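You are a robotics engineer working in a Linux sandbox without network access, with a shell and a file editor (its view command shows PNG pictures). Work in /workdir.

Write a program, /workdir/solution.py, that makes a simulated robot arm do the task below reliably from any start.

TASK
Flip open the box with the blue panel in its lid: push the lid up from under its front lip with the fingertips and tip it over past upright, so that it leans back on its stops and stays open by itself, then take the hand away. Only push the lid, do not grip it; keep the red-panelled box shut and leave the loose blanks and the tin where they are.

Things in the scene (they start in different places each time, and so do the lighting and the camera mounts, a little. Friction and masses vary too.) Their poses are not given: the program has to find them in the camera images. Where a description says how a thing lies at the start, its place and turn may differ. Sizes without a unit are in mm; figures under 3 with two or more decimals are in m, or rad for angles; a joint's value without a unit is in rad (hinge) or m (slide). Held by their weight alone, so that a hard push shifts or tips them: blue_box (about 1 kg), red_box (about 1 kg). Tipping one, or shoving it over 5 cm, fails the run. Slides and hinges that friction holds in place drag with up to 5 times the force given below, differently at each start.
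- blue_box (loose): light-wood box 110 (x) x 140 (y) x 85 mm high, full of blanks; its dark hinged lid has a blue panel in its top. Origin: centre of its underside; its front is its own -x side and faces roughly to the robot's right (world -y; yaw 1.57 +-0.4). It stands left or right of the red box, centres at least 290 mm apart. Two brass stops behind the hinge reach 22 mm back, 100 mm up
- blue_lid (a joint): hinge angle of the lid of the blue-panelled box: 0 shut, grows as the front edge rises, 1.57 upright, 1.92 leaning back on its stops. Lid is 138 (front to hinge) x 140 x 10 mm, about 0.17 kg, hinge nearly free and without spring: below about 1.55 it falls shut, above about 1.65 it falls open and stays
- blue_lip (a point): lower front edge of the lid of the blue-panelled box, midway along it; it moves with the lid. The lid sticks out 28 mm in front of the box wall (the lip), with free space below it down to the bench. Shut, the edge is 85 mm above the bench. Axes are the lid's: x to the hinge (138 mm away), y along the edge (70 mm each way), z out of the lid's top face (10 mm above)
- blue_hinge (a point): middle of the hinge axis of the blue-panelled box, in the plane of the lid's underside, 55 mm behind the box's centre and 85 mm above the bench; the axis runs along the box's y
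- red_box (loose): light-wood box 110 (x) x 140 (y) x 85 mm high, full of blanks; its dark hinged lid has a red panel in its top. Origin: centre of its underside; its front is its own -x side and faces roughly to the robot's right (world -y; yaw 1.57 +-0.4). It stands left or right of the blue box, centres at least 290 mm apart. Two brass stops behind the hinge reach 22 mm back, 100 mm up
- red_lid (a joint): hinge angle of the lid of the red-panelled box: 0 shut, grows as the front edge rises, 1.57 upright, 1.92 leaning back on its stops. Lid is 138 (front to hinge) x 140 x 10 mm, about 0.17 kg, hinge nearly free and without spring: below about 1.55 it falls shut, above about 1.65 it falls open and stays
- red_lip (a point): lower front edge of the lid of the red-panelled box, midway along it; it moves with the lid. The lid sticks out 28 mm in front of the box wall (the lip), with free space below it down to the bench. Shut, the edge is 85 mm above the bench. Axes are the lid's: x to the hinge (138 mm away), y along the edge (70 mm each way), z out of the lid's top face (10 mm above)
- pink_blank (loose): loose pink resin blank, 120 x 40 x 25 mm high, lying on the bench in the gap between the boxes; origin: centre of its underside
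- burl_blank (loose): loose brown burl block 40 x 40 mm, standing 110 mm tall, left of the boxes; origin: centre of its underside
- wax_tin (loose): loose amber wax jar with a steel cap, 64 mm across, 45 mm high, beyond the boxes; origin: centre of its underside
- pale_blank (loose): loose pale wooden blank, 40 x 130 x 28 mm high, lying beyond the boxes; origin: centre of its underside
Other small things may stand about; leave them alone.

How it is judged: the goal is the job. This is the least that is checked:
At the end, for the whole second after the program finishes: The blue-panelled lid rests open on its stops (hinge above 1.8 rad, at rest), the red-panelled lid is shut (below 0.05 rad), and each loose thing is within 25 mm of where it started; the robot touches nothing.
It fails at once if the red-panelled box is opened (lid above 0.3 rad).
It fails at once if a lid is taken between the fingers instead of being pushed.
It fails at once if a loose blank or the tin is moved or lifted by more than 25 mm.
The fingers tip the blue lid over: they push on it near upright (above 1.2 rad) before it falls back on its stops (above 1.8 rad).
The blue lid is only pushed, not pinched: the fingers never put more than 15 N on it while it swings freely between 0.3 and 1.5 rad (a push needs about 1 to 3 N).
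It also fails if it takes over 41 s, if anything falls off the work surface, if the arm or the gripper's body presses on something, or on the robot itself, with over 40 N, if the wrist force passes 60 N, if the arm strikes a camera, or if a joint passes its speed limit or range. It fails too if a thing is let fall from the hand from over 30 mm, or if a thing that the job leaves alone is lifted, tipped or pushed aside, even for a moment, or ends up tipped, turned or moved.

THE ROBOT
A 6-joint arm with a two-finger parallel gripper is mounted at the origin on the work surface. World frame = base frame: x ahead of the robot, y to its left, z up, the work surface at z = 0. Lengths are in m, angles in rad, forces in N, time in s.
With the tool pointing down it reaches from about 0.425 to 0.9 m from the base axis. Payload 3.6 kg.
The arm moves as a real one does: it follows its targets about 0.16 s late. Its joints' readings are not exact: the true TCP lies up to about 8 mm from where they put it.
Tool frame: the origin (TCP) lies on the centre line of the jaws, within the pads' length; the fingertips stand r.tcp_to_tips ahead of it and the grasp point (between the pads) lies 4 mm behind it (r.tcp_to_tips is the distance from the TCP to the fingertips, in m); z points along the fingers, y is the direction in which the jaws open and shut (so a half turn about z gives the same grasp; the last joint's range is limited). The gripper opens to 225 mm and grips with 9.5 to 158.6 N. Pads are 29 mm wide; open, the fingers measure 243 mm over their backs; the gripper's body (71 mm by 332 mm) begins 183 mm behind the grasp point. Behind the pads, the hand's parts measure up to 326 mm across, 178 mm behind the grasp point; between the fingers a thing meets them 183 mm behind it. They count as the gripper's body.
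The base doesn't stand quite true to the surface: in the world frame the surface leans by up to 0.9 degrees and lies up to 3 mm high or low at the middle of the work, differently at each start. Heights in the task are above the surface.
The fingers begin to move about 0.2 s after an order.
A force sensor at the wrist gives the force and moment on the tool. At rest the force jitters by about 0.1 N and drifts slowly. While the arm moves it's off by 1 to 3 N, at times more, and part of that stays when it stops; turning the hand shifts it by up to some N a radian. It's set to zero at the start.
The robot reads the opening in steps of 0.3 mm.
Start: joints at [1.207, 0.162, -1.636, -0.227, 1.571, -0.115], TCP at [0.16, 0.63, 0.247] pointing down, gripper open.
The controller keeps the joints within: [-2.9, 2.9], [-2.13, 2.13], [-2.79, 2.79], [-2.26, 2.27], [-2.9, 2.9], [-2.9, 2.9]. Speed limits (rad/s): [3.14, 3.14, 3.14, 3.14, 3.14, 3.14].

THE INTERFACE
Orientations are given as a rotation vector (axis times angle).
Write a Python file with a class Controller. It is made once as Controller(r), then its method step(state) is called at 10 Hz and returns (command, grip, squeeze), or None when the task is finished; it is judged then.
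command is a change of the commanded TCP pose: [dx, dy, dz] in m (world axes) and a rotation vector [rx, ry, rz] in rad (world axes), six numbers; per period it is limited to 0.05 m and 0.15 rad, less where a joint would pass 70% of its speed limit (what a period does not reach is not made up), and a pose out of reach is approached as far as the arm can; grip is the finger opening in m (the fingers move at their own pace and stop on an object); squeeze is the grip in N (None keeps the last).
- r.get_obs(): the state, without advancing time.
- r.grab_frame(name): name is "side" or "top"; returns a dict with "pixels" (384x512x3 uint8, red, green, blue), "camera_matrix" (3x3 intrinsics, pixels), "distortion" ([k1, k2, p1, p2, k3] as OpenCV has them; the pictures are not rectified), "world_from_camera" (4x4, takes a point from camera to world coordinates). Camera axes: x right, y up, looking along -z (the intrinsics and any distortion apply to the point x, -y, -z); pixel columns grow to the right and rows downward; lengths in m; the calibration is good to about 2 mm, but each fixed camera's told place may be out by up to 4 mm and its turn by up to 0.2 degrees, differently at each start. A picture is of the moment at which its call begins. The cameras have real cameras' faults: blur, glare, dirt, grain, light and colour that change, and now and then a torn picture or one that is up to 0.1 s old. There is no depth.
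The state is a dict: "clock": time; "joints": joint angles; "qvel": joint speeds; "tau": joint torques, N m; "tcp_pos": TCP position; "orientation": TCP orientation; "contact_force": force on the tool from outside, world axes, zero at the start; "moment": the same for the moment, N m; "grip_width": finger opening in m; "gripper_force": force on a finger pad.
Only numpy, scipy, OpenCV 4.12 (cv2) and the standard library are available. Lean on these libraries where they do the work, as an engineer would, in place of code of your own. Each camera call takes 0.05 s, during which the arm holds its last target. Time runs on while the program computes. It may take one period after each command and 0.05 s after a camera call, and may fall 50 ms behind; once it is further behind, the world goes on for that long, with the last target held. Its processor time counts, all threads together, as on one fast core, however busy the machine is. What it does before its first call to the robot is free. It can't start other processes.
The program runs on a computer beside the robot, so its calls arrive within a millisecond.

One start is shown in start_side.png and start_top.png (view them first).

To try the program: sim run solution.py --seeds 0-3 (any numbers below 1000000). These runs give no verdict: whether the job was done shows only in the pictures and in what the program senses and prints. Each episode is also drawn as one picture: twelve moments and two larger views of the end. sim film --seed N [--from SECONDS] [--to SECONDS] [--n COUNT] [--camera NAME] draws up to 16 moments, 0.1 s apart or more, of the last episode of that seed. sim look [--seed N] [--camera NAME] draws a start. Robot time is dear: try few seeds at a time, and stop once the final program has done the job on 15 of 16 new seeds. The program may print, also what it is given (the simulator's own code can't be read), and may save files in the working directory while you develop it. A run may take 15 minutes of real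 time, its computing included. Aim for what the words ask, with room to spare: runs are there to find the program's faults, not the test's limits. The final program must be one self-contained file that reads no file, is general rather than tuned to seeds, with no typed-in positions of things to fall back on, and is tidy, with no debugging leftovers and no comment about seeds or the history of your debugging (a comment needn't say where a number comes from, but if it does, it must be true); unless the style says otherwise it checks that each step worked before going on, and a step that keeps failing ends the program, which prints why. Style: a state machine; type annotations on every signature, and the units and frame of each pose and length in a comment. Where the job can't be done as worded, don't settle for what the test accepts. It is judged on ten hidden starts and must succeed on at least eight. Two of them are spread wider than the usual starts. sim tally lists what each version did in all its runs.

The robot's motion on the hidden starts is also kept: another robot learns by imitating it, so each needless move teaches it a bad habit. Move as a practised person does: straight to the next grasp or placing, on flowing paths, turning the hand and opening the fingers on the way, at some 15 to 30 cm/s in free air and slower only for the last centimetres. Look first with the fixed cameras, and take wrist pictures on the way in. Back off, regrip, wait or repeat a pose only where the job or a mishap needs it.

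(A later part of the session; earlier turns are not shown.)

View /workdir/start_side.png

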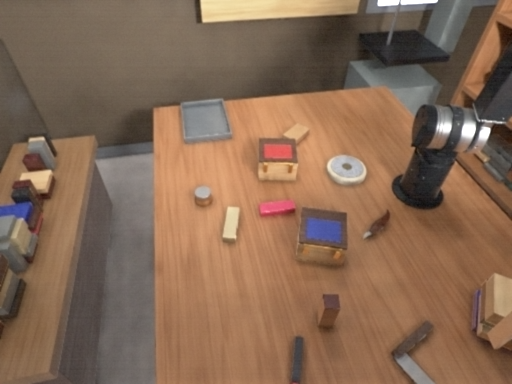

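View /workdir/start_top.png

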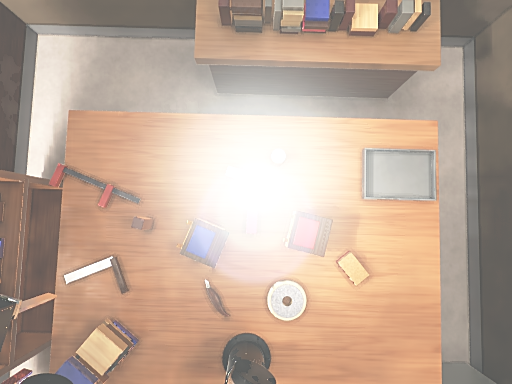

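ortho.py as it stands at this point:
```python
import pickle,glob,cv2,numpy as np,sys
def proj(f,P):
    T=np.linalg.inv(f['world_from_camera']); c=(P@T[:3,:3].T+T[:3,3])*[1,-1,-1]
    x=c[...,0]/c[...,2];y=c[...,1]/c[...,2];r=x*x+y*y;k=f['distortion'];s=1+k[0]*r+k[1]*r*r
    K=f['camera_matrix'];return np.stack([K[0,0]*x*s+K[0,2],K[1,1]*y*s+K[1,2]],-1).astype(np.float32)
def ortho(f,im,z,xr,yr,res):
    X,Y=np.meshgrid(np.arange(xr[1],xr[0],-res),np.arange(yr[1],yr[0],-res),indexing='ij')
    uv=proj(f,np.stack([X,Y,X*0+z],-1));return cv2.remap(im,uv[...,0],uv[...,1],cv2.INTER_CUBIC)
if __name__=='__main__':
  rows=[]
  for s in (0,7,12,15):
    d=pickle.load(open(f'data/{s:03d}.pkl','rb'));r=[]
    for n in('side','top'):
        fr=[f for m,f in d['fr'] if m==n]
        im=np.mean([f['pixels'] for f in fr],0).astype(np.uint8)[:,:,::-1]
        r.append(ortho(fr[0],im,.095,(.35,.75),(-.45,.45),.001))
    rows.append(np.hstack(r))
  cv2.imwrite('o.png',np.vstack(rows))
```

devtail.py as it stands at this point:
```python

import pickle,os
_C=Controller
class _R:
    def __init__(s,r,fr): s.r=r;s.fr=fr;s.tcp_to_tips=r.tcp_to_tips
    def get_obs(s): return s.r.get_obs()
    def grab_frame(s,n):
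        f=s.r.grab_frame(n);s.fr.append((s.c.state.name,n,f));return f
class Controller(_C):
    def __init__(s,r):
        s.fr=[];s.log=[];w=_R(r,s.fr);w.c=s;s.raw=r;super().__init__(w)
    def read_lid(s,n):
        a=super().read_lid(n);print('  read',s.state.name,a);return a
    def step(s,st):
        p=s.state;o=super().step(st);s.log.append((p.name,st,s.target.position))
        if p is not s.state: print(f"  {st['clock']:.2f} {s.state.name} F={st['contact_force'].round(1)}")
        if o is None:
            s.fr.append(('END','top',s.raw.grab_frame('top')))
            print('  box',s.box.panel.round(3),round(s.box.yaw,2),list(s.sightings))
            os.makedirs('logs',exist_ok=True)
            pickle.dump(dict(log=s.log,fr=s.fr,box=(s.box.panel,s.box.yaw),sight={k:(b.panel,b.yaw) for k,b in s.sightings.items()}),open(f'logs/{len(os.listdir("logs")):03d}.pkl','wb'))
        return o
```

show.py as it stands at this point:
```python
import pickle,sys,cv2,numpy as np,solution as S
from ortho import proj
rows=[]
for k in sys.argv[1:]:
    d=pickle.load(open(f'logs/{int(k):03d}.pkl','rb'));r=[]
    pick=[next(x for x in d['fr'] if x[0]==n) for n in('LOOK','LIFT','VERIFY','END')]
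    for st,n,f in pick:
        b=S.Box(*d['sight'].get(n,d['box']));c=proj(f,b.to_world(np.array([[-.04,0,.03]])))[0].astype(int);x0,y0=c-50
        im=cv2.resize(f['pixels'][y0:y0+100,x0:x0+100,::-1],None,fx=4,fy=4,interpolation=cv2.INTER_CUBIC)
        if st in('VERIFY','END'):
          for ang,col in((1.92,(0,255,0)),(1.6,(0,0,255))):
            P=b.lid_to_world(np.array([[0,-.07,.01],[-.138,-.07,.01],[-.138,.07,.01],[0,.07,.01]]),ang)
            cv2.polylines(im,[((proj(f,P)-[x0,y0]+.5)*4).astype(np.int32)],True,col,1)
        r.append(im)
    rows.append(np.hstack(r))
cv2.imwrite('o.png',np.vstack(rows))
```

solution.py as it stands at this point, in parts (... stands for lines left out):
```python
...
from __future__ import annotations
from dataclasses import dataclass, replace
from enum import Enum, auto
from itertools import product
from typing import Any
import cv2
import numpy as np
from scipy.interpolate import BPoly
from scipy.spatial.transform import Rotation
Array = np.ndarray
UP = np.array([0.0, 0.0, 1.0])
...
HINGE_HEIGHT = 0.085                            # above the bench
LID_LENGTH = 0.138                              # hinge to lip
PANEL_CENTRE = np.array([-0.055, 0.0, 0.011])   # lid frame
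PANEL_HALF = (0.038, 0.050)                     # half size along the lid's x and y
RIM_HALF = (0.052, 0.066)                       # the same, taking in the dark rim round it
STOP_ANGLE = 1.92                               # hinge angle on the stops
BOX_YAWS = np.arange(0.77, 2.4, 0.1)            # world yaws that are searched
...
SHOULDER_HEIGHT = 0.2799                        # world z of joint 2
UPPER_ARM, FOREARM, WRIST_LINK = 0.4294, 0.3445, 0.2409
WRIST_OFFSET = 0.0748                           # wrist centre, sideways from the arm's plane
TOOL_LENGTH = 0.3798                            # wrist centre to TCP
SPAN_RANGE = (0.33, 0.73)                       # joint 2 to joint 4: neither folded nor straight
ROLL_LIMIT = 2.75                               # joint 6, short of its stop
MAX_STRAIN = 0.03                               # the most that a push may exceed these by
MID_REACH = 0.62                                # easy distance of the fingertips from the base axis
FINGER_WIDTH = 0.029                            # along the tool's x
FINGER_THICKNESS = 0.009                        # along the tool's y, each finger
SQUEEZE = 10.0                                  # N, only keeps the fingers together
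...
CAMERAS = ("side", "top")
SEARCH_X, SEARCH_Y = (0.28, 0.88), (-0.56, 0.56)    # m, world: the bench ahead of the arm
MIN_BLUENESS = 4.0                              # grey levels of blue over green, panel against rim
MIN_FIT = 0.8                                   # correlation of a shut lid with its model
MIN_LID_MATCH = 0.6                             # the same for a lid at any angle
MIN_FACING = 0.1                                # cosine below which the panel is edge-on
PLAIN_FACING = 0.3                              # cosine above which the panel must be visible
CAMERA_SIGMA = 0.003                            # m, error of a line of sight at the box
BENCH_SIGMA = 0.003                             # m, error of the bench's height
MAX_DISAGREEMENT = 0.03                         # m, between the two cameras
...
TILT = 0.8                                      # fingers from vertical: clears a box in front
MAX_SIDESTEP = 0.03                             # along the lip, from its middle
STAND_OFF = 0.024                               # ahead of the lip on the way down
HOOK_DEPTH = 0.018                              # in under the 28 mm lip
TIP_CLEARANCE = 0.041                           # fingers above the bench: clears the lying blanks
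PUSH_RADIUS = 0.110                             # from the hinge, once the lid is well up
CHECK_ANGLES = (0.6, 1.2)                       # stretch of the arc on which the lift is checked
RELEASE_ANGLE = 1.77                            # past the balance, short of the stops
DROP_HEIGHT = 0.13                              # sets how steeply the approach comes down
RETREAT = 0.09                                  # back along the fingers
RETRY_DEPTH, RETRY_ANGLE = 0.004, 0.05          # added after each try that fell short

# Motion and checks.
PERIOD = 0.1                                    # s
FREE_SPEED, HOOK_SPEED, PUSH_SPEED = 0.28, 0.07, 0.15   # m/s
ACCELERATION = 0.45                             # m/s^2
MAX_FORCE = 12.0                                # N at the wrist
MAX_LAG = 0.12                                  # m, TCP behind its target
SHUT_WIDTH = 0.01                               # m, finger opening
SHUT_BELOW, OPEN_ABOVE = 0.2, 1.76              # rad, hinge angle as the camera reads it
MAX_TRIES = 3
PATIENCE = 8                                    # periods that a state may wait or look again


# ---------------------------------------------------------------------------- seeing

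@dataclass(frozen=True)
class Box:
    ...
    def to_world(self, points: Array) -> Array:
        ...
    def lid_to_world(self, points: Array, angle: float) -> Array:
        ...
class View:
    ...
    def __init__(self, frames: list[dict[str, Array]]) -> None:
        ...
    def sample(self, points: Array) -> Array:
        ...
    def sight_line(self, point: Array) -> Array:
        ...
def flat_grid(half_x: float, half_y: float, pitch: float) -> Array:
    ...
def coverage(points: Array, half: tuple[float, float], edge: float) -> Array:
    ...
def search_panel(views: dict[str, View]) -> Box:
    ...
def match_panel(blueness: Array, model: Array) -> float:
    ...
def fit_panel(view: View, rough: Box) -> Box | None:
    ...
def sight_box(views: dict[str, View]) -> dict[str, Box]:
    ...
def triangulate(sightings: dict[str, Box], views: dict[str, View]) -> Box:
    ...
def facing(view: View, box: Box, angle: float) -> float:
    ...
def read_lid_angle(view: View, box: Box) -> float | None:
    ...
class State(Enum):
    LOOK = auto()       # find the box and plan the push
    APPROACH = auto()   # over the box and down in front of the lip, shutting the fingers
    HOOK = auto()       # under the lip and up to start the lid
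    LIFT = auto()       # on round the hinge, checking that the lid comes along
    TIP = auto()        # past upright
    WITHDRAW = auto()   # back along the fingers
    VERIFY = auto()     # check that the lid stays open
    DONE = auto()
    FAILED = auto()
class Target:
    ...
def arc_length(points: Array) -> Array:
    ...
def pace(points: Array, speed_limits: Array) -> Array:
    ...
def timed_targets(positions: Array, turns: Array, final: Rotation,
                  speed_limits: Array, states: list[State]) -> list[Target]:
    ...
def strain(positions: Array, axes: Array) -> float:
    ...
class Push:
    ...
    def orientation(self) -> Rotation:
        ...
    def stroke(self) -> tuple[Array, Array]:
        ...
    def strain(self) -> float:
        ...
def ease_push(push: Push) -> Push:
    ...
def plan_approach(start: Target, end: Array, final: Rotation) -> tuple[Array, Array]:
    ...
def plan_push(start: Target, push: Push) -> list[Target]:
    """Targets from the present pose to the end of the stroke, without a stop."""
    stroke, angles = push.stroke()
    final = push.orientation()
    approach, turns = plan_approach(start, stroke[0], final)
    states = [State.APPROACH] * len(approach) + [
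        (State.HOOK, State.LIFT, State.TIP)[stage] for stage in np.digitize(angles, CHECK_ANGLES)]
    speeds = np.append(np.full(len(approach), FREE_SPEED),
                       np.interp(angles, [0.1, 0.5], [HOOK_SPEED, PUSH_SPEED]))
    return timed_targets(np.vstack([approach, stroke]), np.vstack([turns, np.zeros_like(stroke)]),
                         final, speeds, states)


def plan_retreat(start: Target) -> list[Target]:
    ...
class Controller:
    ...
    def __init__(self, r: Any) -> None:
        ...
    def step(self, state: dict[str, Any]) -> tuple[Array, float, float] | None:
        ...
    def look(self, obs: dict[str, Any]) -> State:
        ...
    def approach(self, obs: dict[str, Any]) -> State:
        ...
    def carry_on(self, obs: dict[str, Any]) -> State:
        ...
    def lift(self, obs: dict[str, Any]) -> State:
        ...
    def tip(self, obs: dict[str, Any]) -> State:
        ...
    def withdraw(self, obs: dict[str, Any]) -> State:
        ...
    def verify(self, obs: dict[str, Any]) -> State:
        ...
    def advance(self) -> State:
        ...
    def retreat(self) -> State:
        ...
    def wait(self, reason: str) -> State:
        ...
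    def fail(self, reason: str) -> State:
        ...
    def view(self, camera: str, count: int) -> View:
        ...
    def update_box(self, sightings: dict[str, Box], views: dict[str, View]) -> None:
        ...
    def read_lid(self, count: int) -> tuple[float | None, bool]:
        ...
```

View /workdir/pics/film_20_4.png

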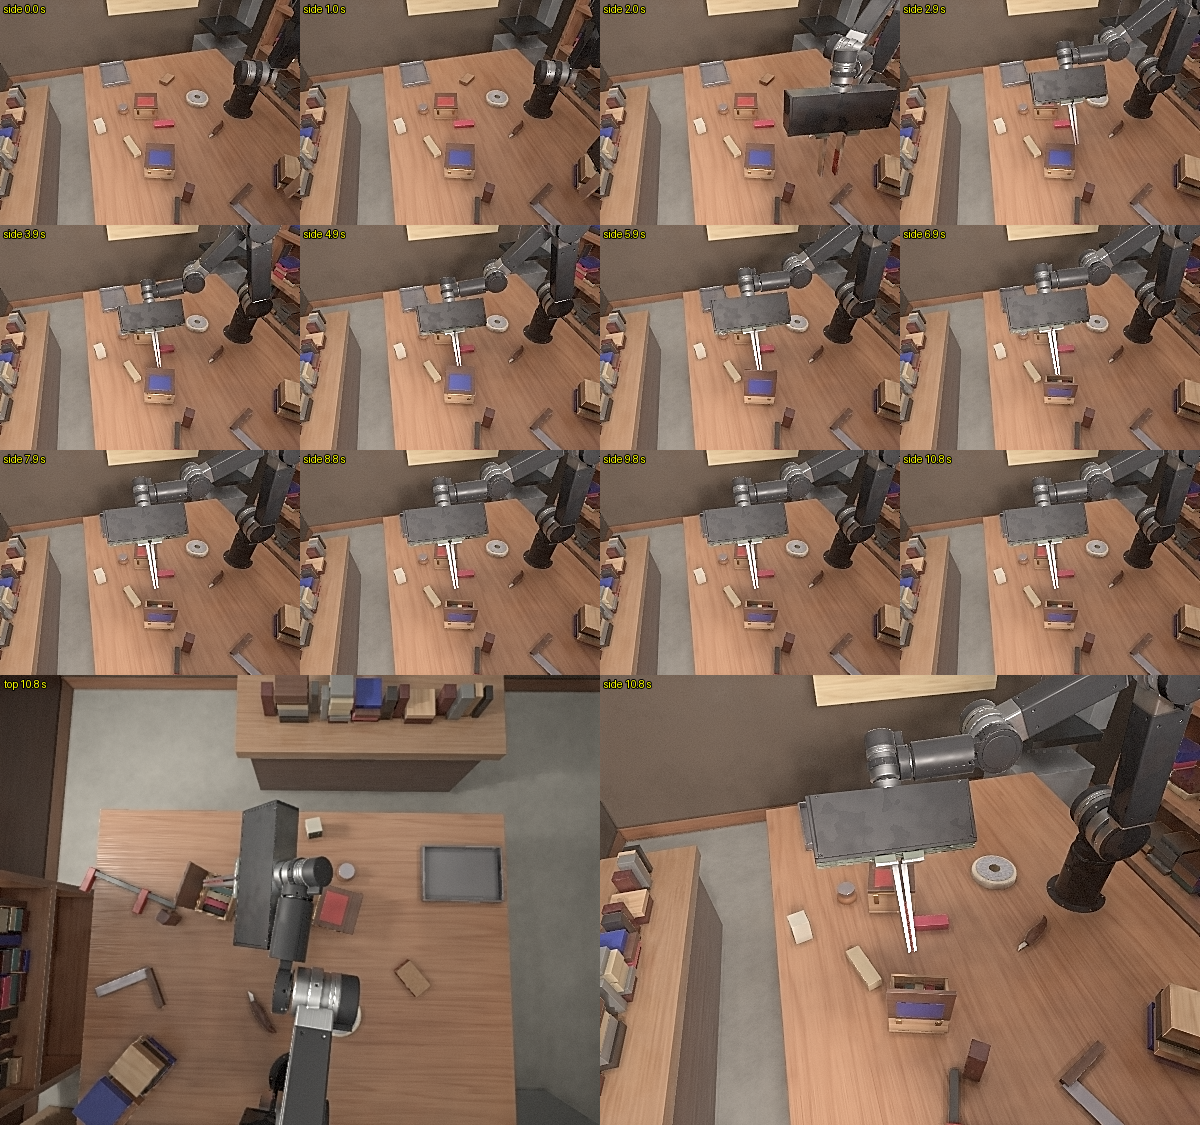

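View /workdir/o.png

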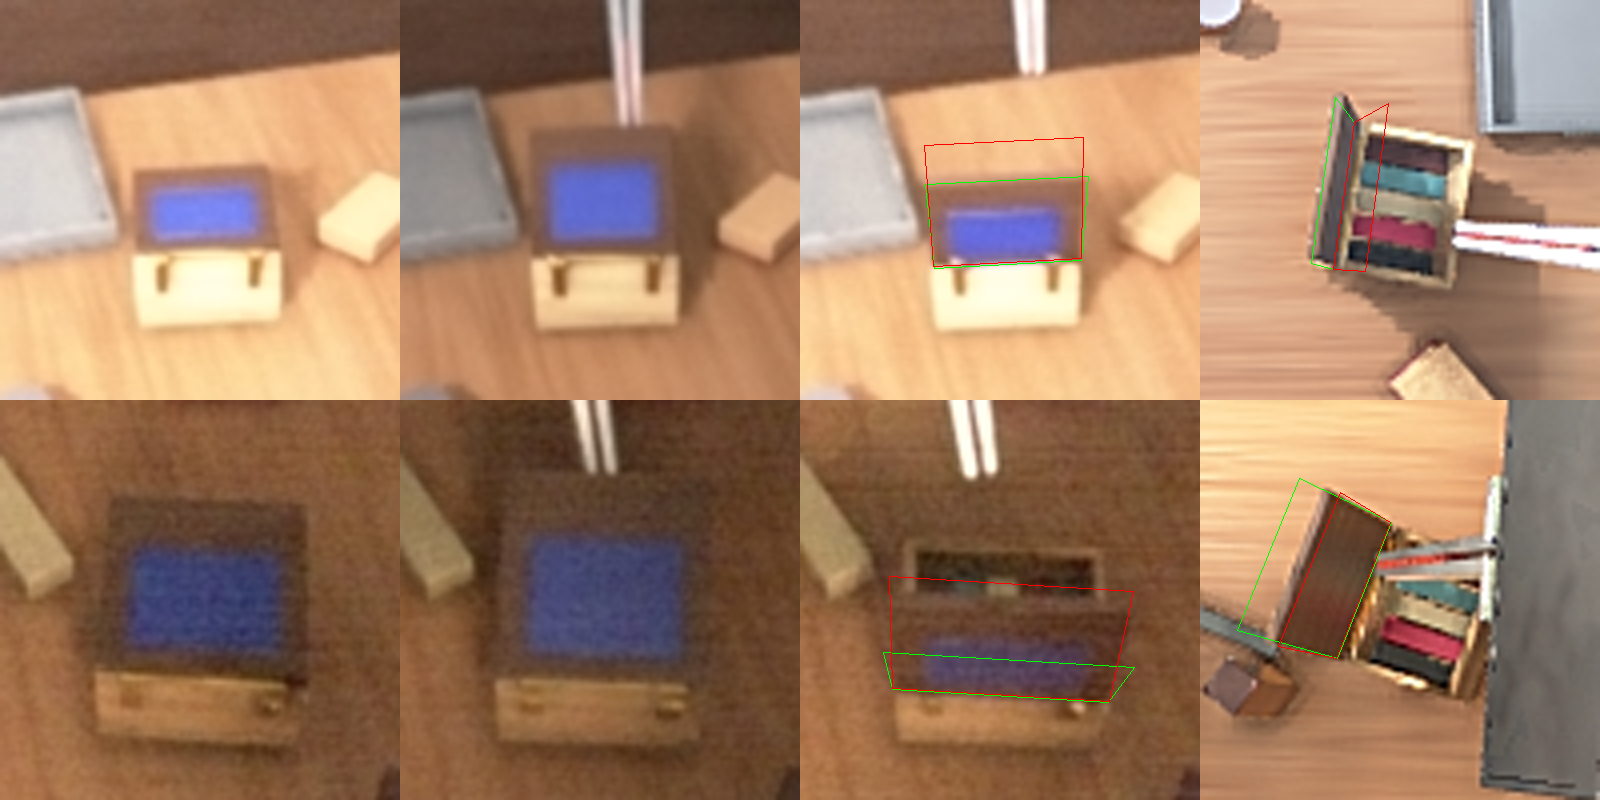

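```bash
cd /workdir; python3 - <<'E'
s=open('solution.py').read()+open('devtail.py').read()
s=s.replace("RELEASE_ANGLE = 1.77","RELEASE_ANGLE = 1.83").replace("np.interp(angles, [0.1, 0.5], [HOOK_SPEED, PUSH_SPEED])","np.interp(angles, [0.1, 0.5,1.1,1.4], [HOOK_SPEED, PUSH_SPEED,PUSH_SPEED,.1])").replace("PATIENCE = 8","PATIENCE = 0")
s=s.replace("    def step(s,st):","""    def tip(s,st):
        f=s.raw.grab_frame('side');s.fr.append(('TIP','side',f));f['obs']=st;return super().tip(st)
    def step(s,st):""")
open('dev.py','w').write(s)
E
sim run dev.py --seeds 16-21 | grep -vE "HOOK|WITHDRAW|APPROACH| TIP|drawn"
cat > an.py <<'E'
import pickle,sys,cv2,numpy as np,solution as S
from scipy.spatial.transform import Rotation as R
def fine(v,b):
    rim=S.flat_grid(*S.RIM_HALF,.004);m=S.coverage(rim,S.PANEL_HALF,.012)
    A=[a for a in np.arange(.6,2.1,.01) if S.facing(v,b,a)>.05];sc=[S.match_panel(v.sample(b.lid_to_world(rim+S.PANEL_CENTRE,a)),m) for a in A]
    i=np.argmax(sc);return A[i],sc[i],S.facing(v,b,A[i])
def nose(o,b):
    r=R.from_rotvec(o['orientation']);P=o['tcp_pos']+r.apply([[.0145,y,.008] for y in(-.009,.009)])
    L=(P-b.panel)@R.from_euler('z',b.yaw).as_matrix()+S.PANEL_CENTRE;return np.arctan2(L[:,2],-L[:,0]).max()
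if __name__=='__main__':
  for k in sys.argv[1:]:
    d=pickle.load(open(f'logs/{int(k):03d}.pkl','rb'));b=S.Box(*d['box']);bs=S.Box(*d['sight']['side']);print(k,b.panel.round(3),round(b.yaw,2),(1e3*(bs.panel-b.panel)).round(1))
    for st,n,f in d['fr']:
        if st=='TIP' and 'obs' in f:
            a,sc,fa=fine(S.View([f]),bs);n_=nose(f['obs'],b);print(f'   nose {n_:.2f} lid {a:.2f} diff {a-n_:+.3f} m {sc:.2f} face {fa:.2f}',f['obs']['contact_force'].round(1))
    print('   max nose',max(nose(o,b) for s,o,t in d['log'] if s in('TIP','WITHDRAW')).round(3),'final',np.round(fine(S.View([f for st,n,f in d['fr'] if st=='VERIFY']),bs),2))
E
python3 an.py 2 3 4 5 6 7; python3 show.py 2 3 4 5 6 7
```

View /workdir/o.png

```text
seed 16: ran (10.76 s, 0.11 s of it while the program computed)
  peaks (forces smoothed over 0.04 s; joint_speed as a share of its limit): {'wrist_N': 3.31, 'joint_speed': 0.32}
  printed:
      6.51 LIFT F=[-0.5 -3.1 -0.9]
      read LIFT (0.32, True)
      9.16 VERIFY F=[ 0.2 -0.4  1.9]
      read VERIFY (1.72, True)
    Giving up in VERIFY: the lid has stuck at 1.72 rad.
      9.26 FAILED F=[-0.1 -0.6  0.4]
      box [ 0.609 -0.221  0.097] 1.45 ['side', 'top']
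seed 17: ran (9.35 s, 0.1 s of it while the program computed)
  peaks (forces smoothed over 0.04 s; joint_speed as a share of its limit): {'wrist_N': 3.31, 'joint_speed': 0.36}
  printed:
      5.10 LIFT F=[ 0.2 -2.6 -0.2]
      read LIFT (0.68, False)
      7.75 VERIFY F=[-0.5 -0.8  1.6]
      read VERIFY (1.96, False)
    The blue lid is open: it stands at 1.96 rad.
      7.85 DONE F=[ 0.1 -0.6  0.3]
      box [0.536 0.252 0.098] 1.47 ['side', 'top']
seed 18: ran (10.66 s, 0.11 s of it while the program computed)
  peaks (forces smoothed over 0.04 s; joint_speed as a share of its limit): {'wrist_N': 3.15, 'joint_speed': 0.36}
  printed:
      6.41 LIFT F=[-2.  -2.9 -0.2]
      read LIFT (0.36, True)
      9.06 VERIFY F=[-0.1 -0.4  1.8]
      read VERIFY (1.76, True)
    Giving up in VERIFY: the lid has stuck at 1.76 rad.
      9.16 FAILED F=[ 0.1 -0.5  1.1]
      box [ 0.598 -0.235  0.095] 1.23 ['side', 'top']
seed 19: ran (10.87 s, 0.12 s of it while the program computed)
  peaks (forces smoothed over 0.04 s; joint_speed as a share of its limit): {'wrist_N': 3.45, 'joint_speed': 0.43}
  printed:
      6.62 LIFT F=[-1.8 -2.9 -0.4]
      read LIFT (0.4, True)
      9.27 VERIFY F=[-0.8 -1.   1.6]
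      read VERIFY (1.92, True)
    The blue lid is open: it stands at 1.92 rad.
      9.37 DONE F=[-0.1 -0.5  0.7]
      box [ 0.536 -0.285  0.096] 1.22 ['side', 'top']
seed 20: ran (10.71 s, 0.06 s of it while the program computed)
  peaks (forces smoothed over 0.04 s; joint_speed as a share of its limit): {'wrist_N': 3.04, 'joint_speed': 0.36}
  printed:
      6.46 LIFT F=[-0.5 -4.1 -0.1]
      read LIFT (0.36, True)
      9.11 VERIFY F=[ 0.2 -1.2  1.8]
      read VERIFY (1.96, True)
    The blue lid is open: it stands at 1.96 rad.
      9.21 DONE F=[-0.  -0.7  1.4]
      box [ 0.56  -0.211  0.096] 1.58 ['side', 'top']
seed 21: ran (9.84 s, 0.09 s of it while the program computed)
  peaks (forces smoothed over 0.04 s; joint_speed as a share of its limit): {'wrist_N': 2.9, 'joint_speed': 0.28}
  printed:
      5.59 LIFT F=[-1.1 -2.4 -0.2]
      read LIFT (0.84, True)
      8.24 VERIFY F=[ 0.4 -0.6  1.3]
      read VERIFY (1.92, True)
    The blue lid is open: it stands at 1.92 rad.
      8.34 DONE F=[-0.  -0.4  0.5]
      box [0.639 0.104 0.097] 1.25 ['side', 'top']
6 run
2 [0.536 0.252 0.098] 1.47 [ 1.  -6.1 -2.4]
   nose 1.12 lid 1.15 diff +0.027 m 0.96 face 0.81 [-0.6 -0.4  1.3]
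   nose 1.28 lid 1.28 diff +0.004 m 0.94 face 0.73 [-0.8 -1.3 -0.2]
   nose 1.39 lid 1.39 diff +0.005 m 0.90 face 0.65 [-0.2 -0.4  0.1]
   nose 1.48 lid 1.46 diff -0.017 m 0.92 face 0.59 [ 0.2 -1.3  1.9]
   nose 1.56 lid 1.54 diff -0.021 m 0.90 face 0.52 [ 0.1 -1.   0.8]
   nose 1.65 lid 1.62 diff -0.030 m 0.89 face 0.45 [-0.5 -1.3  0.6]
   nose 1.74 lid 1.70 diff -0.036 m 0.86 face 0.38 [ 0.1 -0.3  0.6]
   nose 1.80 lid 1.78 diff -0.017 m 0.82 face 0.30 [-0.4  0.3  0.4]
   max nose 1.825 final [1.94 0.59 0.14]
3 [ 0.598 -0.235  0.095] 1.23 [0.7 4.5 1.3]
   nose 1.12 lid 1.20 diff +0.078 m 0.79 face 0.94 [ 0.4 -1.4  0.9]
   nose 1.28 lid 1.29 diff +0.013 m 0.95 face 0.90 [-0.6 -1.   1.4]
   nose 1.38 lid 1.37 diff -0.009 m 0.96 face 0.87 [-0.1 -1.2  0.8]
   nose 1.47 lid 1.45 diff -0.020 m 0.96 face 0.83 [-0.3 -1.3  1.4]
   nose 1.56 lid 1.53 diff -0.029 m 0.95 face 0.78 [-0.1 -1.2  1.4]
   nose 1.65 lid 1.61 diff -0.039 m 0.95 face 0.73 [-0.3 -1.   1. ]
   nose 1.74 lid 1.67 diff -0.066 m 0.94 face 0.68 [-0.  -0.5  0.7]
   nose 1.80 lid 1.75 diff -0.048 m 0.93 face 0.62 [0.2 0.4 0.7]
   max nose 1.825 final [1.78 0.93 0.6 ]
4 [ 0.609 -0.221  0.097] 1.45 [ 2.1 -4.8 -1. ]
   nose 1.12 lid 1.14 diff +0.019 m 0.97 face 0.97 [ 0.8 -1.2  0.7]
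   nose 1.28 lid 1.25 diff -0.029 m 0.97 face 0.94 [-0.3 -1.6  0.6]
   nose 1.38 lid 1.32 diff -0.059 m 0.97 face 0.91 [-0.7 -1.8  0.7]
   nose 1.47 lid 1.39 diff -0.080 m 0.96 face 0.88 [-0.4 -2.   0.9]
   nose 1.56 lid 1.47 diff -0.089 m 0.96 face 0.84 [ 0.5 -1.6  0.4]
   nose 1.65 lid 1.55 diff -0.099 m 0.96 face 0.79 [ 0.3 -1.2  0.4]
   nose 1.74 lid 1.63 diff -0.106 m 0.95 face 0.74 [-0.2 -0.6  0.3]
   nose 1.80 lid 1.69 diff -0.108 m 0.95 face 0.69 [ 0.3 -0.1  0.5]
   max nose 1.825 final [1.72 0.95 0.67]
5 [ 0.536 -0.285  0.096] 1.22 [ 1.3 -2.2 -0.4]
   nose 1.13 lid 1.21 diff +0.078 m 0.97 face 0.95 [ 0.8 -1.9  0.9]
   nose 1.29 lid 1.32 diff +0.032 m 0.97 face 0.91 [-0.3 -1.3  1. ]
   nose 1.39 lid 1.37 diff -0.016 m 0.97 face 0.89 [-0.8 -1.2  0.1]
   nose 1.47 lid 1.48 diff +0.005 m 0.97 face 0.83 [-0.6 -1.   0.5]
   nose 1.56 lid 1.56 diff -0.003 m 0.96 face 0.79 [-0.8 -1.2  0.6]
   nose 1.65 lid 1.64 diff -0.012 m 0.96 face 0.73 [-0.3 -1.   0.9]
   nose 1.74 lid 1.71 diff -0.028 m 0.96 face 0.68 [ 0.1 -0.2  0.4]
   nose 1.80 lid 1.79 diff -0.008 m 0.95 face 0.62 [-0.3  0.1  0.5]
   max nose 1.825 final [1.93 0.94 0.5 ]
6 [0.639 0.104 0.097] 1.25 [-2.9 -2.2 -1.2]
   nose 1.12 lid 1.16 diff +0.041 m 0.98 face 0.90 [-1.2 -0.6  1.7]
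   nose 1.27 lid 1.29 diff +0.016 m 0.98 face 0.83 [-0.9  0.3 -1.1]
   nose 1.38 lid 1.40 diff +0.016 m 0.97 face 0.76 [-0.8 -0.8  1. ]
   nose 1.47 lid 1.48 diff +0.006 m 0.97 face 0.70 [-0.9 -1.1  0.9]
   nose 1.56 lid 1.56 diff +0.001 m 0.97 face 0.64 [ 0.1 -0.8  1.3]
   nose 1.65 lid 1.62 diff -0.029 m 0.96 face 0.59 [-0.4 -0.3 -0.1]
   nose 1.74 lid 1.72 diff -0.016 m 0.95 face 0.50 [ 0.4  0.5 -0.3]
   nose 1.80 lid 1.81 diff +0.012 m 0.94 face 0.42 [ 0.8  0.2 -0.2]
   max nose 1.826 final [1.91 0.92 0.32]
7 [ 0.56  -0.211  0.096] 1.58 [ 1.6 -1.1 -0.1]
   nose 1.13 lid 1.15 diff +0.020 m 0.97 face 0.95 [ 0.2 -1.7  1. ]
   nose 1.29 lid 1.26 diff -0.030 m 0.97 face 0.91 [-0.1 -1.4  1. ]
   nose 1.39 lid 1.33 diff -0.057 m 0.97 face 0.89 [-0.1 -1.5  1. ]
   nose 1.47 lid 1.40 diff -0.075 m 0.97 face 0.85 [-0.1 -1.9  0.7]
   nose 1.56 lid 1.48 diff -0.083 m 0.97 face 0.81 [-0.1 -1.5  1. ]
   nose 1.65 lid 1.56 diff -0.092 m 0.96 face 0.76 [-0.1 -0.9  0.9]
   nose 1.74 lid 1.65 diff -0.088 m 0.96 face 0.70 [-0.3 -0.2  1. ]
   nose 1.80 lid 1.71 diff -0.088 m 0.95 face 0.65 [0.1 0.3 0.8]
   max nose 1.825 final [1.96 0.93 0.44]
```

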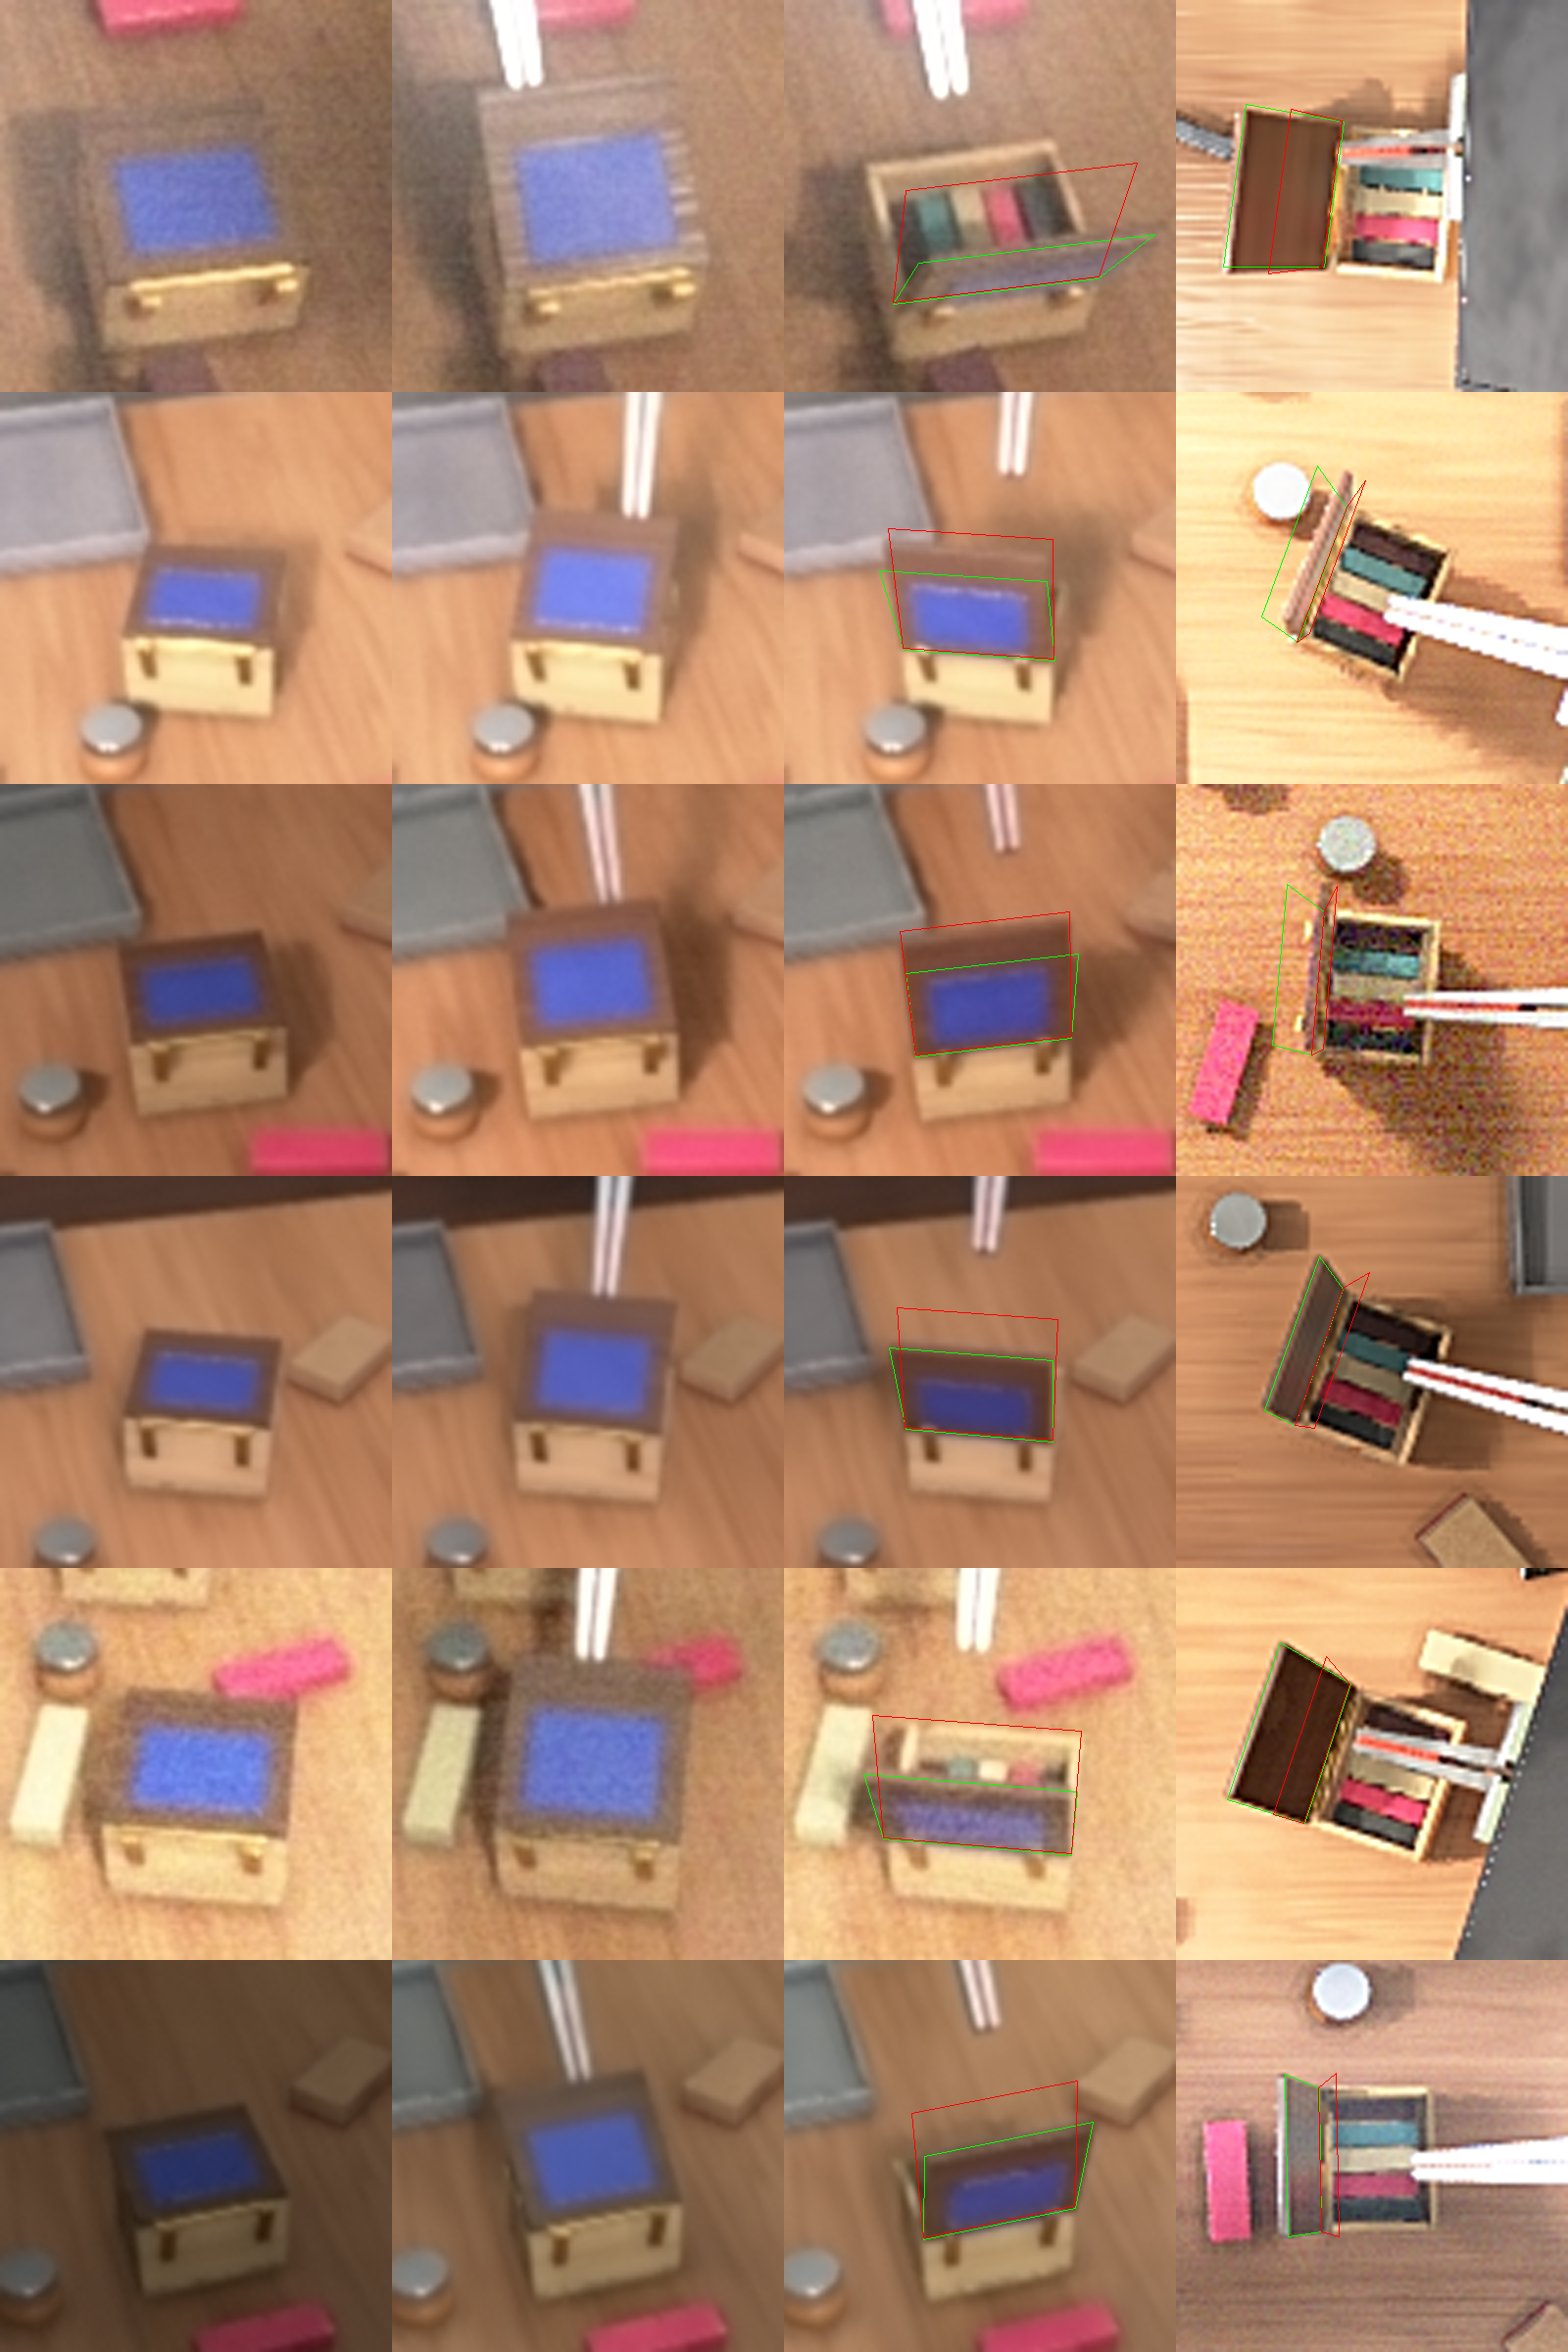

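```bash
cd /workdir; cat > tips.py <<'E'
import pickle,cv2,numpy as np
from ortho import proj
from scipy.spatial.transform import Rotation as R
rows=[]
for cam in('side','top'):
  r=[]
  for k in range(8):
    d=pickle.load(open(f'logs/{k:03d}.pkl','rb'));s=d['log'][-1][1];f=[f for st,n,f in d['fr'] if n==cam][-1]
    M=R.from_rotvec(s['orientation']).as_matrix()
    Y,Z=np.meshgrid(np.arange(-.025,.025,.0002),np.arange(-.04,.03,.0002))
    uv=proj(f,s['tcp_pos']+np.stack([Y*0+.0145,Y,Z],-1)@M.T)
    im=cv2.remap(f['pixels'][:,:,::-1].copy(),uv[...,0],uv[...,1],cv2.INTER_CUBIC)
    cv2.rectangle(im,(80,0),(170,240),(0,255,0),1);r.append(im)
  rows.append(np.hstack(r))
cv2.imwrite('o.png',np.vstack(rows))
E
python3 tips.py
```

View /workdir/o.png

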